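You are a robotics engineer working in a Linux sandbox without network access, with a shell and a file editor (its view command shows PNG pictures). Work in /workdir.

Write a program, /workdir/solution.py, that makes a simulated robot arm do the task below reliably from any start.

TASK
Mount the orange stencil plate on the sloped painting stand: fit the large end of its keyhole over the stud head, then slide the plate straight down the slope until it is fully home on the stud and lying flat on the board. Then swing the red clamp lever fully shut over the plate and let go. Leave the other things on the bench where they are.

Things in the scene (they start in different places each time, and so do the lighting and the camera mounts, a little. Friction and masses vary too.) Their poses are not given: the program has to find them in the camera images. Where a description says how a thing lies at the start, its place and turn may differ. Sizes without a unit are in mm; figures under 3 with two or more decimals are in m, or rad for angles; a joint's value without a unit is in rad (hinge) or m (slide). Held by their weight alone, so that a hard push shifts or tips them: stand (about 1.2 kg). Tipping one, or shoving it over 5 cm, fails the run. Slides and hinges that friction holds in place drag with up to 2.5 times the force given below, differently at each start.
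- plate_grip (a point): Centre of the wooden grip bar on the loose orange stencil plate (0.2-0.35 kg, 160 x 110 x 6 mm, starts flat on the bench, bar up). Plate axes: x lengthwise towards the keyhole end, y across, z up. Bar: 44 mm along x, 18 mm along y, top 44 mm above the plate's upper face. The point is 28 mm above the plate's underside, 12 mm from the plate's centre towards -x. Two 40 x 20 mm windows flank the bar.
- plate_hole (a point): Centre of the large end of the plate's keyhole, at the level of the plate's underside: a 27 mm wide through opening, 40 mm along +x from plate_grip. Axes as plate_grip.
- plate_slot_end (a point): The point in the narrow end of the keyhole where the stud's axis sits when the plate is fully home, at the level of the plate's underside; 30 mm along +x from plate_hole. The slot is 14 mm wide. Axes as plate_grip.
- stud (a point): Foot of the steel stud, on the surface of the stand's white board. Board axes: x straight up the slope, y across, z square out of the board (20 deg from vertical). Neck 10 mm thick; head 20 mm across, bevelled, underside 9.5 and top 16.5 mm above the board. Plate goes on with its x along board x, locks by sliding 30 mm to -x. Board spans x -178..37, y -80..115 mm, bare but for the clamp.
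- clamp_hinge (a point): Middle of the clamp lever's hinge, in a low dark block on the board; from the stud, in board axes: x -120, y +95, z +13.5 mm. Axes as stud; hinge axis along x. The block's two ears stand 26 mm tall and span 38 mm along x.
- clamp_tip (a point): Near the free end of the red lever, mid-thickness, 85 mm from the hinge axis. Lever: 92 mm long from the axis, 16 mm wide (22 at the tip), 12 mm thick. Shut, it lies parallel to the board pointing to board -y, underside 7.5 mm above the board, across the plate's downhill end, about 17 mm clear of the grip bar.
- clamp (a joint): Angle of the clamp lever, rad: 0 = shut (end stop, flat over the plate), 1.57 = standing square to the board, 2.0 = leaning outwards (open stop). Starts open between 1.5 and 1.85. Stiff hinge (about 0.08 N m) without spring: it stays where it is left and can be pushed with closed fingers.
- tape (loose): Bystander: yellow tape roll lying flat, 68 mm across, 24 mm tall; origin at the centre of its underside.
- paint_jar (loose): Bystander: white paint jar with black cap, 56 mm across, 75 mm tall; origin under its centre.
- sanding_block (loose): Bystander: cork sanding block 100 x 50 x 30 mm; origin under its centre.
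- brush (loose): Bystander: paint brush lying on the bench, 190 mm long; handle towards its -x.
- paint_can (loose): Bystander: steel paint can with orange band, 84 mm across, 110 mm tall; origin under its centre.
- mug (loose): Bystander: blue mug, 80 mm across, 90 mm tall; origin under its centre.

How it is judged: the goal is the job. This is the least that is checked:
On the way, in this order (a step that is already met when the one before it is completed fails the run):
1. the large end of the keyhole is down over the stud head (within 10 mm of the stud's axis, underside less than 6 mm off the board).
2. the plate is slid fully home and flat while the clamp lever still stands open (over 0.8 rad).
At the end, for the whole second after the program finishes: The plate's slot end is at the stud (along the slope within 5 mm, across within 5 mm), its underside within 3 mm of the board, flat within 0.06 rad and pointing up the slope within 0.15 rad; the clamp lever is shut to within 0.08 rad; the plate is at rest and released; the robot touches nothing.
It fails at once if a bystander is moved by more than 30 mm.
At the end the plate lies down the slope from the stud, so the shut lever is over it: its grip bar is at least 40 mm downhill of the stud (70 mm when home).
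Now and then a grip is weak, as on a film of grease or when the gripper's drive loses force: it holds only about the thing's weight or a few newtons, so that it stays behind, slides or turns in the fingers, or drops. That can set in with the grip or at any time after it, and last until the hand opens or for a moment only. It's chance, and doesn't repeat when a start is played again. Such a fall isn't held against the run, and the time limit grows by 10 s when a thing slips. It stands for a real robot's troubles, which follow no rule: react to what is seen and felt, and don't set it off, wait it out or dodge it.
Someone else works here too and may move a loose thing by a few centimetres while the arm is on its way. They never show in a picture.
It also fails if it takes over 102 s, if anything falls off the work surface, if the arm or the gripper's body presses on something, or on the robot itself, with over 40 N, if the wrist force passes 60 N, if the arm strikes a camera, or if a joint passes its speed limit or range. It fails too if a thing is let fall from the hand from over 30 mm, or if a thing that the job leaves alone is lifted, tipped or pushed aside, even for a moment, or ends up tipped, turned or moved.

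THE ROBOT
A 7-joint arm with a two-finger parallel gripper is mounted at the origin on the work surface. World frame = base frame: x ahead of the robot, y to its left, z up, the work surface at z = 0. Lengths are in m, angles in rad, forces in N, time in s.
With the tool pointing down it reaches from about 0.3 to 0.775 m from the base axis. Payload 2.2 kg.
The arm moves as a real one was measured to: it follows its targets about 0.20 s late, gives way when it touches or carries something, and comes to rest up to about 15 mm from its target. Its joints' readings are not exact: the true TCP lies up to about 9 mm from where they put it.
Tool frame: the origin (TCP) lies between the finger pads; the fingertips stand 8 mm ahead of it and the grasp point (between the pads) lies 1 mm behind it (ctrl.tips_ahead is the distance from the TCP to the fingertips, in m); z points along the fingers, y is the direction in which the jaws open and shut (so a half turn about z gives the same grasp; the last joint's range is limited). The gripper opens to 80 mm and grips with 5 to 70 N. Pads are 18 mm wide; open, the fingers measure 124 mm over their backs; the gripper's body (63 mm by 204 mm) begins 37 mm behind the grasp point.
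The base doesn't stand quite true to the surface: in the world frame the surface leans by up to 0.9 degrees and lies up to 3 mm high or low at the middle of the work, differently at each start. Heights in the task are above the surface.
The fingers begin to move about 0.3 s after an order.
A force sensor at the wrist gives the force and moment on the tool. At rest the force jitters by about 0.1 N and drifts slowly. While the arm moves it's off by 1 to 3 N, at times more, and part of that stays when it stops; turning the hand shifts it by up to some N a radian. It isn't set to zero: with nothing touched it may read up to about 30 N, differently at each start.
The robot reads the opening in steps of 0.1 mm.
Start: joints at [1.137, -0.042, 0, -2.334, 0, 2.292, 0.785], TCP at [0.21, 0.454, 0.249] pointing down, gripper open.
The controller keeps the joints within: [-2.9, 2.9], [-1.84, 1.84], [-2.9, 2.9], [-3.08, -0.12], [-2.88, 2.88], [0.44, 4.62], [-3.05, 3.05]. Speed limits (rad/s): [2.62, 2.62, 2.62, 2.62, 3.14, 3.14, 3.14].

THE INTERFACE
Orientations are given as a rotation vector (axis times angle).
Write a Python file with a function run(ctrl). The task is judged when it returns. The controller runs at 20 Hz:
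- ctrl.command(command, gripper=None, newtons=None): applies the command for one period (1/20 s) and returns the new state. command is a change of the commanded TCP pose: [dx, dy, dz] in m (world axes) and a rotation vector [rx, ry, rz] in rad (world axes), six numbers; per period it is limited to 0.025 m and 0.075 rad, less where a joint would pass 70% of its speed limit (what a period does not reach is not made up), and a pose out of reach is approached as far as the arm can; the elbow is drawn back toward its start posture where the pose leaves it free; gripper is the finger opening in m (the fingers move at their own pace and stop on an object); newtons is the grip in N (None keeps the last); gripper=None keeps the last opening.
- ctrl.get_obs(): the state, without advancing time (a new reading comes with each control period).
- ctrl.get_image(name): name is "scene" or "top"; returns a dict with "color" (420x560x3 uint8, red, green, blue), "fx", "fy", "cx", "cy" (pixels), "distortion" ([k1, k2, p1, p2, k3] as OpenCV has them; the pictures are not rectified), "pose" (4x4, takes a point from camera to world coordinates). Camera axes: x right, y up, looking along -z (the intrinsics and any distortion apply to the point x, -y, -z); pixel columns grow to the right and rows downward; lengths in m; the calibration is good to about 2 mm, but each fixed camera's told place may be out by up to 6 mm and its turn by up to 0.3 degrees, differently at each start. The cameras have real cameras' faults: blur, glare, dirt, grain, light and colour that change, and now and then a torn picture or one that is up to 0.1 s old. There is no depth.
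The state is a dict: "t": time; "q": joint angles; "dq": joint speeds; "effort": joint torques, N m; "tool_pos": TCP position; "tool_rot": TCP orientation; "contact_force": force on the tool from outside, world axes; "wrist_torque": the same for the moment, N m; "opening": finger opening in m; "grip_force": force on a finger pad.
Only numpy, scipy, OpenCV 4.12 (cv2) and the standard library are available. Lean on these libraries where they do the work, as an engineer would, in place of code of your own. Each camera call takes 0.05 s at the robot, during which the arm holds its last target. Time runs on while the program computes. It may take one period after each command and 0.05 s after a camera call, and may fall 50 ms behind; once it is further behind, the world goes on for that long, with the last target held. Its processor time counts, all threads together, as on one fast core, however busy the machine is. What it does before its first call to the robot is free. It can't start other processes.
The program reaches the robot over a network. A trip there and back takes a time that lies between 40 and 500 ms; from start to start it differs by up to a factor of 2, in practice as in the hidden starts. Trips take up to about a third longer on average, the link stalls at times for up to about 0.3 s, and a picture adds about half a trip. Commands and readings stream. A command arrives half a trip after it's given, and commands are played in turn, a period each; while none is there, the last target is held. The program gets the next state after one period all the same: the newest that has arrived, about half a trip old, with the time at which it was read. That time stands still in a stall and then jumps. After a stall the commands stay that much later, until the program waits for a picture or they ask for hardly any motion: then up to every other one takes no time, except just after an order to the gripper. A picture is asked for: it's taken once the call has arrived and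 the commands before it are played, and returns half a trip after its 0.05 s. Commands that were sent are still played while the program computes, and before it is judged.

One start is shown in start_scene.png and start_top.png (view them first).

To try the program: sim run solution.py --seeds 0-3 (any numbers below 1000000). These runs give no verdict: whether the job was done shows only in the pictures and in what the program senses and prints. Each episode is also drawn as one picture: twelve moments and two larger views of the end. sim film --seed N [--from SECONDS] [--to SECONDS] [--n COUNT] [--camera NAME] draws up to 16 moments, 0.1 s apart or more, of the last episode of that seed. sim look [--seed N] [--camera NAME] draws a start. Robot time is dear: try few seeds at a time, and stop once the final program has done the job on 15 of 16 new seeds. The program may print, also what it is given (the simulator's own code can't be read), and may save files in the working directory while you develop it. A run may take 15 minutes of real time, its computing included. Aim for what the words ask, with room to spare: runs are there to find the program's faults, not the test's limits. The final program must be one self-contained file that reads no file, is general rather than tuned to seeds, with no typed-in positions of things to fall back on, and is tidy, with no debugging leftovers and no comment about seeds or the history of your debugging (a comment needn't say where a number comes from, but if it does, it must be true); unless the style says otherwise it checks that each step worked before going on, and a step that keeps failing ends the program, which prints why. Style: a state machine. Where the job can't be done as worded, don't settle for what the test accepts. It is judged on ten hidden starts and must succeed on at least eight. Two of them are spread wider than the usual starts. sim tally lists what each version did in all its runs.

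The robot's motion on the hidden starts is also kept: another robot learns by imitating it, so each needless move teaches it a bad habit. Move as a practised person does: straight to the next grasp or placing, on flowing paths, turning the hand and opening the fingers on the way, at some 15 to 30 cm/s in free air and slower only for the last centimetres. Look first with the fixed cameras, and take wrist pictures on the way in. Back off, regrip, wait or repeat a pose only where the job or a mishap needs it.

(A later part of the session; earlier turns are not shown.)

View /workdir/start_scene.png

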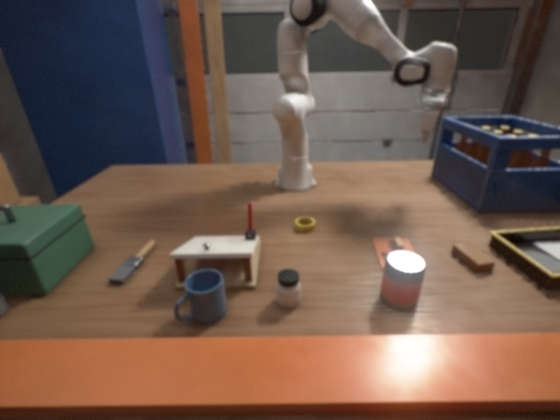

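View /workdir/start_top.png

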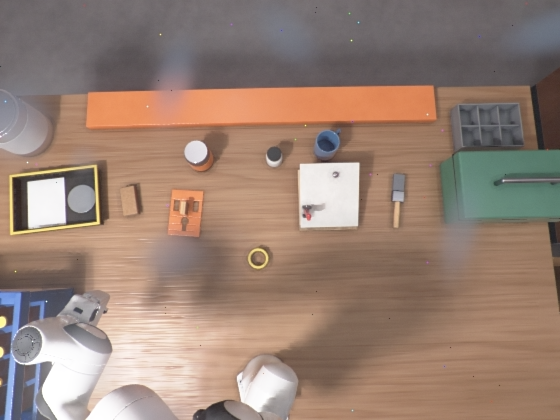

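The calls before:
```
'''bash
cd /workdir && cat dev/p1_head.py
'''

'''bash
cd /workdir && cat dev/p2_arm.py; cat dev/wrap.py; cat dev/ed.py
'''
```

```text
"""Mount the stencil plate on the sloped stand and shut the clamp lever.

The two fixed cameras find the things by fitting their outlines to colour edges. The plate is
measured again in the hand, just above the stud and in the same cameras as the stand, so that the
errors of cameras and arm cancel. Touch then finds the board, the slot's end and the lever's stop.
Poses are 4 x 4 matrices; the job itself is the state machine in class Job.
"""
import itertools
from collections import Counter, deque

import cv2
import numpy as np
from scipy.interpolate import BSpline
from scipy.spatial.distance import cdist
from scipy.spatial.transform import Rotation

cv2.setNumThreads(1)

# ---------------------------------------------------------------- geometry

X, Y, Z = np.eye(3)
DOWN = np.diag([1.0, -1.0, -1.0])
inv, norm = np.linalg.inv, np.linalg.norm


def turn(vector):
    return Rotation.from_rotvec(vector).as_matrix()


def rotvec(matrix):
    return Rotation.from_matrix(matrix).as_rotvec()


def pose(position=(0, 0, 0), rotation=np.eye(3)):
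    result = np.eye(4)
    result[:3, :3], result[:3, 3] = rotation, position
    return result


def apply(frame, points):
    return np.asarray(points) @ frame[:3, :3].T + frame[:3, 3]


def nudged(frame, twist):
    """The frame shifted and turned about its own origin, both in world axes."""
    return pose(frame[:3, 3] + twist[:3], turn(twist[3:]) @ frame[:3, :3])


def shifted(frame, offset):
    return pose(frame[:3, 3] + offset, frame[:3, :3])


def difference(to, start):
    """The twist that nudges one frame onto another."""
    return np.r_[to[:3, 3] - start[:3, 3], rotvec(to[:3, :3] @ start[:3, :3].T)]


def heading(frame):
    return np.arctan2(frame[1, 0] - frame[0, 1] * frame[2, 2], frame[0, 0] + frame[1, 1] * frame[2, 2])


def bearing(frame):
    return np.arctan2(frame[..., 1, 3], frame[..., 0, 3])


def wrapped(angle):
    return (angle + np.pi) % (2 * np.pi) - np.pi


def unit(vectors):
    return vectors / np.maximum(norm(vectors, axis=-1, keepdims=True), 1e-12)


def grid(xs, ys, zs):
    return np.stack(np.meshgrid(xs, ys, zs), axis=-1).reshape(-1, 3)


def balls(centres, radius):
    centres = np.reshape(centres, (-1, 3))
    return np.c_[centres, np.broadcast_to(radius, len(centres))]


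# ---------------------------------------------------------------- the things
# The plate's frame lies on its underside below the grip point, the board's at the stud's foot.

SLOPE = np.radians(20)
STUD_HEIGHT = 0.094
HOLE, SLOT_END = 0.040 * X, 0.070 * X
HINGE = np.array([-0.120, 0.095, 0.0135])
BAR = (0.044, 0.018)
BENCH = (0.16, 0.86, -0.5, 0.5)


def wall(a, b, low, high, step):
    """Samples of an upright wall from a to b, material on its left: rows of x, y, normal x, normal y, low, high."""
    a, b = np.array(a), np.array(b)
    along = unit(b - a)
    points = np.linspace(a, b, max(3, int(norm(b - a) / step) + 1))[1:-1]
    return np.c_[points, np.tile([along[1], -along[0], low, high], (len(points), 1))]


def box(x0, x1, y0, y1, low, high, step=0.006):
    corners = [(x0, y0), (x1, y0), (x1, y1), (x0, y1)]
    return np.vstack([wall(corners[i - 1], corners[i], low, high, step) for i in range(4)])


def disc(x, radius, low, high, degrees=range(0, 360, 12)):
    out = np.c_[np.cos(np.radians(degrees)), np.sin(np.radians(degrees))]
    return np.c_[[x, 0] + radius * out, out, np.tile([low, high], (len(out), 1))]


def hollow(samples):
    return samples * [1, 1, -1, -1, 1, 1]


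def lever_points(angle, radii):
    """Points on the lever's axis, in the board's frame."""
    return HINGE + np.outer(radii, [0, -np.cos(angle), np.sin(angle)])


class Shape:
    """A thing's outline, the colour cue that is high inside it, and balls that fill its upright parts."""

    def __init__(self, cue, level, outline, filling):
        self.cue, self.level, self.outline, self.filling = cue, level, np.vstack(outline), np.vstack(filling)

    def silhouette(self, frame, eye):
        """Points of the outline as it is seen from the eye, and their outward normals."""
        xy, out, (low, high) = self.outline[:, :2], self.outline[:, 2:4], self.outline[:, 4:].T
        facing = np.sum((apply(inv(frame), eye)[:2] - xy) * out, axis=1) > 0
        return apply(frame, np.c_[xy, np.where(facing, low, high)]), out @ frame[:3, :2].T

    def solid(self, frame):
        return balls(apply(frame, self.filling[:, :3]), self.filling[:, 3])


class Pot(Shape):
    """An upright cylinder whose cue shows from a given height up to its top."""

    def __init__(self, cue, radius, height, shown_from):
        rim = apply(pose((height - 0.012) * Z), np.c_[disc(0, radius - 0.010, 0, 0, range(0, 360, 30))[:, :2], np.zeros(12)])
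        core = grid(0, 0, np.arange(0.02, height - 0.8 * radius, 0.012))
        super().__init__(cue, (shown_from + height) / 2, [disc(0, radius, shown_from, height)],
                         [balls(rim, 0.013), balls(core, radius)])


PLATE = Shape("orange", 0.003, [
    box(-0.068, 0.092, -0.055, 0.055, 0, 0.006),
    hollow(box(-0.032, 0.008, 0.024, 0.044, 0, 0.006)),
    hollow(box(-0.032, 0.008, -0.044, -0.024, 0, 0.006)),
    hollow(disc(0.040, 0.0135, 0, 0.006, range(60, 301, 30))),
    hollow(box(0.052, 0.075, -0.007, 0.007, 0, 0.006)[1:]),
    hollow(box(-0.022, 0.022, -0.009, 0.009, 0.050, 0.050)),
], [balls(grid([-0.014, 0, 0.014], 0, [0.018, 0.030, 0.042]), 0.013)])
BOARD = Shape("white", -0.024, [
    box(-0.178, 0.037, -0.080, 0.115, -0.010, 0, 0.008),
    hollow(disc(0, 0.010, 0.013, 0.013, range(0, 360, 30))),
], [balls(HINGE, 0.024)] + [balls(lever_points(angle, np.linspace(0.02, 0.085, 5)), 0.013) for angle in (1.5, 1.68, 1.85)])
MUG = Pot("cool", 0.040, 0.090, 0)
CAN = Pot("white", 0.042, 0.110, 0.110)
JAR = Pot("dark", 0.027, 0.075, 0.060)

PLATE_POINTS = grid(np.linspace(-0.068, 0.092, 9), np.linspace(-0.055, 0.055, 7), 0)
BOARD_BALLS = balls(grid(np.linspace(-0.168, 0.027, 11), np.linspace(-0.07, 0.105, 10), -0.016), 0.014)
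PALM_POINTS = grid(np.linspace(-0.0315, 0.0315, 5), np.linspace(-0.102, 0.102, 13), [-0.038, -0.055, -0.075])


class Body:
    """A shape at a frame; `give` says how far a fit may move it (deviations along and about the `axes`)."""

    def __init__(self, shape, frame, give=(0.03, 0.03, 0, 0, 0, 0.3), axes=np.eye(3)):
        self.shape, self.frame = shape, frame
        self.give = np.kron(np.eye(2), axes) * give

    def solid(self):
        return self.shape.solid(self.frame)


# ---------------------------------------------------------------- vision

CELL = 0.004
REACHES = (5, 3, 2, 1.5, 1.5)
CAMERA_GIVE = np.diag([0.004] * 3 + [0.003] * 3)
ON_BENCH = (0.03, 0.03, 0.003, 0.006, 0.006, 0.3)
NOTHING = np.zeros((0, 4))


class View:
    """One picture with its camera model; `frame` has OpenCV's camera axes."""

    def __init__(self, shot, frame=None):
        self.frame = np.array(shot["pose"]) @ pose(rotation=DOWN) if frame is None else frame
        self.matrix = np.array([[shot["fx"], 0, shot["cx"]], [0, shot["fy"], shot["cy"]], [0, 0, 1]])
        self.distortion = np.array(shot["distortion"], float)
        red, green, blue = cv2.split(cv2.GaussianBlur(shot["color"].astype(np.float32), (0, 0), 0.6))
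        warmth = 2 * red - green - blue
        self.cues = {"orange": warmth, "cool": -warmth, "white": blue, "dark": -red,
                     "red": (red - 2 * green + blue) / (red + 20) * 100}
        self.grain = {cue: 1 + 2 * np.median(np.abs(np.diff(image[::8], axis=1)))
                      + 2 * np.median(np.abs(np.diff(image[:, ::8], axis=0))) for cue, image in self.cues.items()}

    @property
    def eye(self):
        return self.frame[:3, 3]

    def project(self, points):
        """Pixels of world points, and their derivatives by the points."""
        back = inv(self.frame)
        pixels, jacobian = cv2.projectPoints(points, rotvec(back[:3, :3]), back[:3, 3], self.matrix, self.distortion)
        return pixels[:, 0], jacobian[:, 3:6].reshape(-1, 2, 3) @ back[:3, :3]

    def sample(self, cue, pixels):
        return cv2.remap(self.cues[cue], pixels.astype(np.float32), None, cv2.INTER_CUBIC, borderMode=cv2.BORDER_REPLICATE)

    def at(self, cue, points):
        return self.sample(cue, self.project(np.reshape(points, (-1, 3)))[0][None])[0]

    def sees(self, points, screens):
        """Which points are not hidden behind any of the balls."""
        rays = unit(self.eye - points)
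        centres, radii = screens[:, :3], screens[:, 3]
        along = rays @ centres.T - np.sum(rays * points, axis=1)[:, None]
        apart = cdist(points, centres)
        return ~np.any((along > 0) & (apart ** 2 - along ** 2 < radii ** 2), axis=1)

    def outline(self, body, screens):
        """A body's visible outline: points, pixels, directions along and out of it, and outward pixels per metre."""
        points, normals = body.shape.silhouette(body.frame, self.eye)
        pixels, jacobian = self.project(points)
        along = unit(np.einsum("pij,pj->pi", jacobian, np.cross(body.frame[:3, 2], normals)))
        out = along[:, ::-1] * [1, -1]
        out *= np.sign(np.einsum("pi,pij,pj->p", out, jacobian, normals))[:, None]
        shown = self.sees(points, np.vstack([screens, body.solid()]))
        return shown, points, pixels[:, None], along[:, None], out[:, None], np.einsum("pi,pij->pj", out, jacobian)

    def edges(self, body, screens, reach):
        """Look across each visible outline point for the edge, up to `reach` pixels to either side."""
        shown, points, pixels, along, out, slope = self.outline(body, screens)
        offsets = np.arange(-reach - 1, reach + 1.01, 0.5)
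        profile = sum(self.sample(body.shape.cue, pixels + offsets[:, None] * out + k * along) for k in (-1, 0, 1)) / 3
        drop, offsets = profile[:, :-2] - profile[:, 2:], offsets[1:-1]
        best = 1 + np.argmax((drop * np.exp(-0.5 * (offsets / reach) ** 2))[:, 1:-1], axis=1)
        before, peak, after = (drop[np.arange(len(best)), best + k] for k in (-1, 0, 1))
        offset = offsets[best] + 0.25 * np.clip((after - before) / np.maximum(2 * peak - before - after, 1e-6), -1, 1)
        typical = np.percentile(np.r_[peak[shown], 0], 65)
        weight = np.clip(peak / (max(typical, 0) + self.grain[body.shape.cue]), 0, 1) ** 2
        return points[shown], slope[shown], offset[shown], weight[shown]

    def clarity(self, body, screens):
        """For each visible outline point, from -1 to 1: how clearly the picture has the edge just there."""
        shown, _, pixels, along, out, _ = self.outline(body, screens)
        across, lengthwise = (self.sample(body.shape.cue, pixels + [[-0.7], [0.7]] * way) @ [1, -1] for way in (out, along))
        return (across / (np.hypot(across, 2 * lengthwise) + self.grain[body.shape.cue]))[shown]

    def clear_of(self, screens):
        """A mask of the picture: 0 where one of the balls is in the way, else 1."""
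        mask = np.ones_like(self.cues["white"])
        if len(screens):
            depths = apply(inv(self.frame), screens[:, :3])[:, 2]
            pixels = self.project(np.ascontiguousarray(screens[:, :3]))[0].clip(-2000, 2000)
            for pixel, radius in zip(pixels, screens[:, 3] / np.maximum(depths, 0.1) * self.matrix[0, 0]):
                cv2.circle(mask, np.rint(pixel).astype(int).tolist(), int(radius) + 1, 0, -1)
        return mask

    def match(self, shape, plane, region, rotations, screens):
        """Scores [rotation, y cell, x cell] for the shape's origin over a region (x0, x1, y0, y1) of a plane."""
        half = int(1.25 * np.abs(shape.outline[:, :2]).max() / CELL) + 6
        size = [int((high - low) / CELL) + 2 * half + 1 for low, high in (region[:2], region[2:])]
        level = plane @ pose(shape.level * Z)
        cells = [[CELL, 0, region[0] - half * CELL], [0, CELL, region[2] - half * CELL], [0, 0, 1]]
        to_rays = (inv(self.frame) @ level)[:3, [0, 1, 3]] @ cells
        maps = cv2.initUndistortRectifyMap(self.matrix, self.distortion, inv(to_rays), np.eye(3), size, cv2.CV_32FC1)
        flat = cv2.remap(self.cues[shape.cue], *maps, cv2.INTER_LINEAR, borderMode=cv2.BORDER_REPLICATE)
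        flat = cv2.GaussianBlur(flat, (0, 0), 1.2)
        gradient = np.dstack([cv2.Sobel(flat, -1, 1, 0), cv2.Sobel(flat, -1, 0, 1)])
        strength = norm(gradient, axis=2, keepdims=True)
        gradient *= cv2.remap(self.clear_of(screens), *maps, cv2.INTER_LINEAR)[..., None]
        gradient = cv2.GaussianBlur(gradient / (strength + 2 * np.median(strength) + 1e-6), (0, 0), 0.8)
        middle = np.array([np.mean(region[:2]), np.mean(region[2:]), 0])
        eye = apply(inv(level), self.eye)
        scores = []
        for rotation in rotations:
            points, normals = shape.silhouette(pose(middle - shape.level * Z, rotation), eye)
            points = eye + (points - eye) * eye[2] / (eye[2] - points[:, 2:])
            columns, rows = np.clip(np.rint((points - middle)[:, :2] / CELL).astype(int) + half, 0, 2 * half).T
            template = np.zeros((2 * half + 1, 2 * half + 1, 2), np.float32)
            np.add.at(template, (rows, columns), -normals[:, :2] / len(points))
            scores.append(cv2.matchTemplate(gradient, template, cv2.TM_CCORR))
        return np.array(scores)


def yaws(widest, step):
    return [turn(angle * Z) for angle in np.radians(np.arange(-widest, widest + 1, step))]


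def around(reach):
    return (-reach, reach, -reach, reach)


def candidates(views, shape, plane, region, rotations, count, screens=NOTHING):
    """The likeliest frames of a shape on a plane; views after the first may be a few cells out of register."""
    scores = views[0].match(shape, plane, region, rotations, screens)
    for view in views[1:]:
        scores += [cv2.dilate(score, np.ones((5, 7))) for score in view.match(shape, plane, region, rotations, screens)]
    best, which = scores.max(axis=0), scores.argmax(axis=0)
    frames = []
    for _ in range(count):
        column, row = cv2.minMaxLoc(best)[3]
        frames.append(plane @ pose([region[0] + column * CELL, region[2] + row * CELL, 0], rotations[which[row, column]]))
        cv2.circle(best, (column, row), 8, -1, -1)
    return frames


def fit(bodies, views, screens, reaches=REACHES, move_cameras=False):
    """Move the bodies, and the cameras if asked, until the outlines lie on the pictures' edges."""
    movers = bodies + views * move_cameras
    gives = [body.give for body in bodies] + [CAMERA_GIVE] * len(views)
    starts = [mover.frame for mover in movers]
    state = np.zeros(6 * len(movers) + len(bodies) * len(views))
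    for reach in reaches:
        rows, misses, weights = [], [], []
        for pair, (b, v) in enumerate(np.ndindex(len(bodies), len(views))):
            points, slope, offset, weight = views[v].edges(bodies[b], screens, reach)
            row = np.zeros((len(points), len(state)))
            for m, sign in [(b, 1)] + [(len(bodies) + v, -1)] * move_cameras:
                row[:, 6 * m:6 * m + 6] = sign * np.c_[slope, np.cross(points - movers[m].frame[:3, 3], slope)] @ gives[m]
            # Blur makes an outline look a little swollen or shrunk: one more unknown per body and picture.
            swell = 6 * len(movers) + pair
            row[:, swell] = 0.2
            rows.append(row)
            misses.append(offset - 0.2 * state[swell])
            weights.append(weight)
        rows, misses, weights = np.vstack(rows), np.concatenate(misses), np.concatenate(weights)
        step = np.zeros(len(state))
        for _ in range(5):
            trust = 2 * weights / (1 + ((misses - rows @ step) / (0.25 * reach)) ** 2)
            step = np.linalg.solve(rows.T * trust @ rows + np.eye(len(state)), rows.T @ (trust * misses) - state)
        state += step
        for m, mover in enumerate(movers):
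            mover.frame = nudged(starts[m], gives[m] @ state[6 * m:6 * m + 6])


def quality(body, views, screens):
    """How well the pictures bear a body out: about 0 for nothing there, towards 1 for a crisp outline."""
    clarity = np.concatenate([view.clarity(body, screens) for view in views])
    return clarity.sum() / (len(clarity) + 10)


def best_fit(bodies, views, screens, reaches=REACHES):
    """Fit rival guesses at one thing; returns the best and its quality."""
    for body in bodies:
        fit([body], views, screens, reaches)
    return max(((body, quality(body, views, screens)) for body in bodies), key=lambda pair: pair[1])


def held_plate(views, expected, arm, screens):
    """Fit the plate in the hand: as it was grasped, and swung nose down. Returns both with their qualities."""
    top, axes = views[0], expected[:3, :3]
    frames = candidates([top], PLATE, expected, around(0.036), [np.eye(3)], 1, arm) + [expected]
    from_above = best_fit([Body(PLATE, frame, (0.012, 0.012, 0, 0, 0, 0.02), axes) for frame in frames], [top], screens)[0]
    ray = unit(top.eye - apply(from_above.frame, HOLE))

    def best(pitches, pitch_give):
        guesses = [Body(PLATE, shifted(from_above.frame @ pose(HOLE, turn(pitch * Y)) @ pose(-HOLE), (rise - 0.04 * pitch) * ray),
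                        (0.012, 0.012, 0.012, 0.006, pitch_give, 0.02), axes)
                   for pitch in pitches for rise in (-0.016, -0.007, 0.002, 0.011)]
        return best_fit([best_fit(guesses, views, screens, (3, 2))[0]], views, screens, (2, 1.5, 1.5))

    return best([0], 0.008), best([0.15, 0.32], 0.08)


def lever_angle(scene, board):
    """The angle at which the scene picture shows a red ridge running out from the hinge."""
    angles, radii = np.arange(-0.1, 2.1, 0.02), np.linspace(0.03, 0.08, 11)
    points = np.array([[lever_points(angle, radii) + side * np.array([0, np.sin(angle), np.cos(angle)])
                        for side in (0, -0.012, 0.012)] for angle in angles])
    redness = scene.at("red", apply(board, points)).reshape(points.shape[:3])
    return angles[np.argmax(redness.mean(axis=2) @ [1, -0.5, -0.5])]
```

```text
# ---------------------------------------------------------------- the arm

PERIOD = 0.05
LINKS = [(0, 0.333, 0), (0, 0, -1), (0, 0.316, 1), (0.0825, 0, 1), (-0.0825, 0.384, -1), (0, 0, 1), (0.088, 0, 1)]
FLANGE_TO_TCP = pose(0.2096 * Z, turn(-np.pi / 4 * Z))
POSTURE = np.array([1.137, -0.042, 0, -2.334, 0, 2.292, 0.785])
POSTURE_PULL = 0.028 * np.array([0, 1, 1, 1, 1, 1, 0])
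WRIST_RANGE = 2.9
JOINT_RATE = np.array([0.9] * 4 + [1.1, 1.1, 1.55])
JOINT_STEP = 0.6 * PERIOD * np.array([2.62] * 4 + [3.14] * 3)  # Short of where the controller cuts a command.

# The arm as a spring with dry friction in its joints, fitted to its response in free air.
JOINT_STIFFNESS = np.diag([40.0, 30, 50, 25, 35, 25, 10])
TOOL_STIFFNESS = np.diag([250.0] * 3 + [5.0] * 3)
JOINT_FRICTION = np.array([0.55, 0.75, 0.25, 0.85, 0.8, 0.6, 0.25])
SAG = 0.7
SHORTFALL = 0.006  # On average the TCP stands this much nearer to the base than it reads.

SPEED, ACCELERATION, TURN_RATE = 0.28, 0.6, 1.15
EVERY_WAY, NO_WAY = np.eye(6), np.zeros((6, 6))
OPEN, GRIP = 0.080, 45


def kinematics(q):
    """The TCP's frame, its Jacobian and the joints' origins."""
    frame, axes, origins = np.eye(4), [], []
    for (a, d, twist), angle in zip(LINKS, q):
        c, s, along = np.cos(angle), np.sin(angle), 1 - abs(twist)
        frame = frame @ [[c, -s, 0, a], [s * along, c * along, -twist, -twist * d], [s * twist, c * twist, along, along * d], [0, 0, 0, 1]]
        axes.append(frame[:3, 2])
        origins.append(frame[:3, 3])
    frame = frame @ FLANGE_TO_TCP
    return frame, np.vstack([np.cross(axes, frame[:3, 3] - origins).T, np.transpose(axes)]), origins


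def joints_towards(q, goal, periods=1):
    """The joint angles that the controller makes of a nearby goal within some periods, and the Jacobian at q."""
    frame, jacobian, _ = kinematics(q)
    pull = periods * POSTURE_PULL * (POSTURE - q)
    inverse = jacobian.T @ inv(jacobian @ jacobian.T + 1e-5 * np.eye(6))
    return q + pull + inverse @ (difference(outwards(goal, SHORTFALL), frame) - jacobian @ pull), jacobian


def outwards(frame, distance):
    return shifted(frame, distance * unit(frame[:3, 3] * [1, 1, 0]))


def route(start, via, end, spin=None, turning=(0.0, 1.0), count=72):
    """Frames along a smooth curve drawn towards the via points; the hand turns over a stretch of it, by `spin` about z."""
    controls = np.array([start[:3, 3], *via, end[:3, 3]])
    degree = min(3, len(controls) - 1)
    knots = np.r_[[0] * degree, np.linspace(0, 1, len(controls) - degree + 1), [1] * degree]
    points = BSpline(knots, controls, degree)(np.linspace(0, 1, count))
    length = np.r_[0, np.cumsum(norm(np.diff(points, axis=0), axis=1) + 1e-9)]
    share = np.clip((length / length[-1] - turning[0]) / (turning[1] - turning[0]), 0, 1)
    share = (share ** 2 * (3 - 2 * share))[:, None]
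    spin = wrapped(heading(end) - heading(start)) if spin is None else spin
    tilt = rotvec(start[:3, :3].T @ turn(-spin * Z) @ end[:3, :3])
    rotations = turn(share * spin * Z) @ start[:3, :3] @ turn(share * tilt)
    return np.array([pose(*pair) for pair in zip(points, rotations)])


def paced(frames, q, speed, last_speed, last_stretch):
    """One frame per period along a route from the joint angles q: from rest to rest, slower over the last stretch."""
    steps = np.array([difference(b, a) for a, b in zip(frames, frames[1:])])
    joints = list(itertools.accumulate(frames, lambda angles, frame: joints_towards(angles, frame, 0.5)[0], initial=q))
    lengths = norm(steps[:, :3], axis=1)
    needs = np.maximum(norm(steps[:, 3:], axis=1) / TURN_RATE, np.max(np.abs(np.diff(joints[1:], axis=0)) / JOINT_RATE, axis=1))
    spans = np.maximum(lengths, needs * speed) + 1e-9
    bends = norm(np.diff(unit(steps[:, :3]), axis=0), axis=1) / spans[1:]
    limit = np.r_[0, np.minimum(speed, np.sqrt(ACCELERATION / (bends + 1e-6))), 0]
    to_go = np.r_[np.cumsum(lengths[::-1])[::-1], 0]
    limit = np.where(to_go < last_stretch, np.minimum(limit, last_speed), limit)
    along = np.r_[0, np.cumsum(spans)]
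    speeds = np.sqrt(np.min(limit ** 2 + 2 * ACCELERATION * np.abs(along[:, None] - along), axis=1))
    times = np.r_[0, np.cumsum(2 * spans / (speeds[1:] + speeds[:-1]))]
    index = np.interp(np.arange(-2 * PERIOD, times[-1] + 5 * PERIOD, PERIOD), times, np.arange(len(frames)))
    index = np.convolve(index, np.array([1, 2, 2, 1]) / 6, "valid")
    below = np.minimum(index.astype(int), len(steps) - 1)
    return [nudged(frames[i], steps[i] * rest) for i, rest in zip(below, index - below)]


class Arm:
    """Streams goals to the robot, leading them so that friction and load do not leave it short of them."""

    def __init__(self, ctrl):
        self.ctrl = ctrl
        self.obs = ctrl.get_obs()
        self.fresh = True
        self.goal = self.tool
        self.sent = outwards(self.goal, SHORTFALL)
        self.q = np.array(self.obs["q"])
        self.drag = np.zeros(7)
        self.trim = np.zeros(6)
        self.trimming = EVERY_WAY
        self.push, self.pushing = np.zeros(3), np.zeros(3)
        self.zero = np.array(self.obs["contact_force"])
        self.forces = deque([self.zero], maxlen=3)
        self.history = deque([(self.goal, self.trim, self.q)] * 30, maxlen=30)
        self.trips = []
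        self.order = {}

    @property
    def tool(self):
        return outwards(pose(self.obs["tool_pos"], turn(self.obs["tool_rot"])), -SHORTFALL)

    @property
    def opening(self):
        return self.obs["opening"]

    @property
    def force(self):
        return np.mean(self.forces, axis=0) - self.zero

    @property
    def delay(self):
        """Periods from a command to the reading that shows its effect."""
        return int(np.clip((np.median(self.trips) + 0.3) / PERIOD + 0.5, 6, 20))

    def tare(self):
        self.zero = np.mean(self.forces, axis=0)

    def fingers(self, opening, newtons=GRIP):
        """Give the gripper an order with the next command."""
        self.order = {"gripper": opening, "newtons": newtons}

    def picture(self, name):
        before = self.obs["t"]
        shot = self.ctrl.get_image(name)
        self.obs = self.ctrl.get_obs()
        self.trips.append(min(0.5, (self.obs["t"] - before - PERIOD) / 1.5))
        self.forces.extend([np.array(self.obs["contact_force"])] * 2)
        self.history.extend([(self.goal, self.trim, self.q)] * int((self.obs["t"] - before) / PERIOD))
        return shot

    def step(self, goal):
        """One period: command the goal, with a lead against friction, load and the error that has been left."""
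        q, jacobian = joints_towards(self.q, goal)
        self.drag = np.clip(self.drag + np.clip((q - self.q) / 0.001, -0.5, 0.5), -1, 1)
        self.q, self.goal = q, goal
        self.pushing += np.clip(self.push - self.pushing, -0.6, 0.6)
        torque = JOINT_FRICTION * self.drag + jacobian[:3].T @ (self.pushing + SAG * Z)
        lead = jacobian @ np.linalg.solve(JOINT_STIFFNESS + jacobian.T @ TOOL_STIFFNESS @ jacobian, torque)
        command = difference(nudged(outwards(goal, SHORTFALL), lead + self.trim), self.sent)
        inverse = np.linalg.pinv(jacobian)
        command /= max(1, norm(command[:3]) / 0.024, norm(command[3:]) / 0.072, *np.abs(inverse @ command) / JOINT_STEP)
        self.sent = nudged(self.sent, command)
        before = self.obs["t"]
        self.obs = self.ctrl.command(command, **self.order)
        self.order = {}
        self.forces.append(np.array(self.obs["contact_force"]))
        self.history.append((goal, self.trim, q))
        self.fresh = self.obs["t"] > before
        if self.fresh:
            elbow = (np.eye(7) - inverse @ jacobian) @ (self.obs["q"] - self.history[-self.delay][2])
            self.q = self.q + 0.04 * elbow
            self.update_trim(jacobian)

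    def update_trim(self, jacobian):
        """Take up the error that is left, but not lag along the way, nor what the joints can hardly reach."""
        due, trim_then, _ = self.history[-self.delay]
        rate = difference(self.history[2 - self.delay][0], self.history[-2 - self.delay][0]) / (4 * PERIOD)
        if norm(rate[:3]) > 0.12 or norm(rate[3:]) > 0.25:
            return
        error = difference(due, self.tool) - (self.trim - trim_then)
        for part, slow in ((slice(0, 3), 0.02), (slice(3, 6), 0.04)):
            error[part] -= rate[part] * (rate[part] @ error[part]) / (rate[part] @ rate[part] + slow ** 2)
        reach = jacobian @ jacobian.T
        error = reach @ np.linalg.solve(reach + np.diag([1e-3] * 3 + [2e-2] * 3), error)
        limit = np.repeat([0.025, 0.08], 3)
        self.trim = np.clip(self.trim + 0.15 * self.trimming @ error, -limit, limit)

    def follow(self, frames, speed=SPEED, last_speed=SPEED, last_stretch=0.0, until=lambda: False):
        """Run along a route; returns True if `until` ended it early."""
        for goal in paced(frames, self.q, speed, last_speed, last_stretch):
            self.step(goal)
            if until():
                return True
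        return False

    def move(self, end, via=(), **options):
        return self.follow(route(self.goal, via, end, count=40), **options)

    def brake(self):
        """Run out smoothly after a route was ended early in free air."""
        rate = difference(self.goal, self.history[-2][0])
        for share in (0.8, 0.6, 0.4, 0.2):
            self.step(nudged(self.goal, share * rate))

    def hold(self, periods, until=lambda: False):
        for _ in range(periods):
            self.step(self.goal)
            if until():
                return True
        return False

    def solid(self):
        """Balls that cover the arm and the hand."""
        tool, jacobian, (_, shoulder, upper, elbow, wrist, _, neck) = kinematics(self.obs["q"])
        finger = self.opening / 2 + 0.010
        hand = np.vstack([balls(grid(0, [-finger, finger], [-0.002, -0.022]), 0.017),
                          balls(grid(0, np.linspace(-0.08, 0.08, 9), [-0.060, -0.085]), 0.036),
                          balls(grid(0, 0, np.linspace(-0.12, -0.26, 6)), 0.050)])
        cheek = wrist - 0.07 * jacobian[3:, 5]
        links = [balls(np.linspace(a, b, 6), radius) for a, b, radius in (
            (shoulder, upper, 0.085), (upper, elbow, 0.095), (elbow, cheek, 0.07), (cheek, wrist, 0.06), (wrist, neck, 0.052))]
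        return np.vstack([balls(apply(tool, hand[:, :3]), hand[:, 3])] + links)




# ---- development logging
import pickle, time
np.set_printoptions(precision=4, suppress=True, linewidth=200)
LOG = {'steps': [], 'pics': [], 'ev': []}
_step, _pic, _run, _init = Arm.step, Arm.picture, run, Job.__init__
JOB = []
def _i(self, ctrl):
    _init(self, ctrl); JOB.append(self)
def _s(self, goal):
    _step(self, goal); LOG['steps'].append((goal, self.sent, self.trim, self.obs, self.zero))
def _snap():
    j = JOB[0]
    return {k: (v.frame if isinstance(v, Body) else [p.frame for p in v] if k == 'pots' else v) for k, v in vars(j).items() if k != 'arm' and not callable(v)}
def _p(self, name):
    s = _pic(self, name); LOG['pics'].append((name, s, self.obs, len(LOG['steps']), _snap())); return s
Arm.step, Arm.picture, Job.__init__ = _s, _p, _i
def _wrap(name):
    f = getattr(Job, name)
    def g(self):
        print('> %.1f %s' % (self.arm.obs['t'], name)); LOG['ev'].append((name, len(LOG['steps']), self.arm.obs['t']))
        return f(self)
    g.__name__ = name
    setattr(Job, name, g)
for _n in 'survey approach grasp carry align hook feel lift_off unhook slide reach_over clamp set_down recover'.split():
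    if hasattr(Job, _n): _wrap(_n)
def run(ctrl):
    try: _run(ctrl)
    finally:
        LOG['end'] = _snap()
        key = 'L%d' % (time.time() * 1000 % 1e9); print('LOG', key)
        pickle.dump(LOG, open('/workdir/data/%s.pkl' % key, 'wb'))
def sub(fn,*pairs):
    s=open(fn).read()
    for a,b in pairs:
        assert a in s,a
        s=s.replace(a,b)
    open(fn,'w').write(s)
def between(fn,a,b,new):
    s=open(fn).read();i=s.index(a);j=s.index(b,i);open(fn,'w').write(s[:i]+new+s[j:])
J='dev/p3_job.py';A='dev/p2_arm.py';H='dev/p1_head.py'
```

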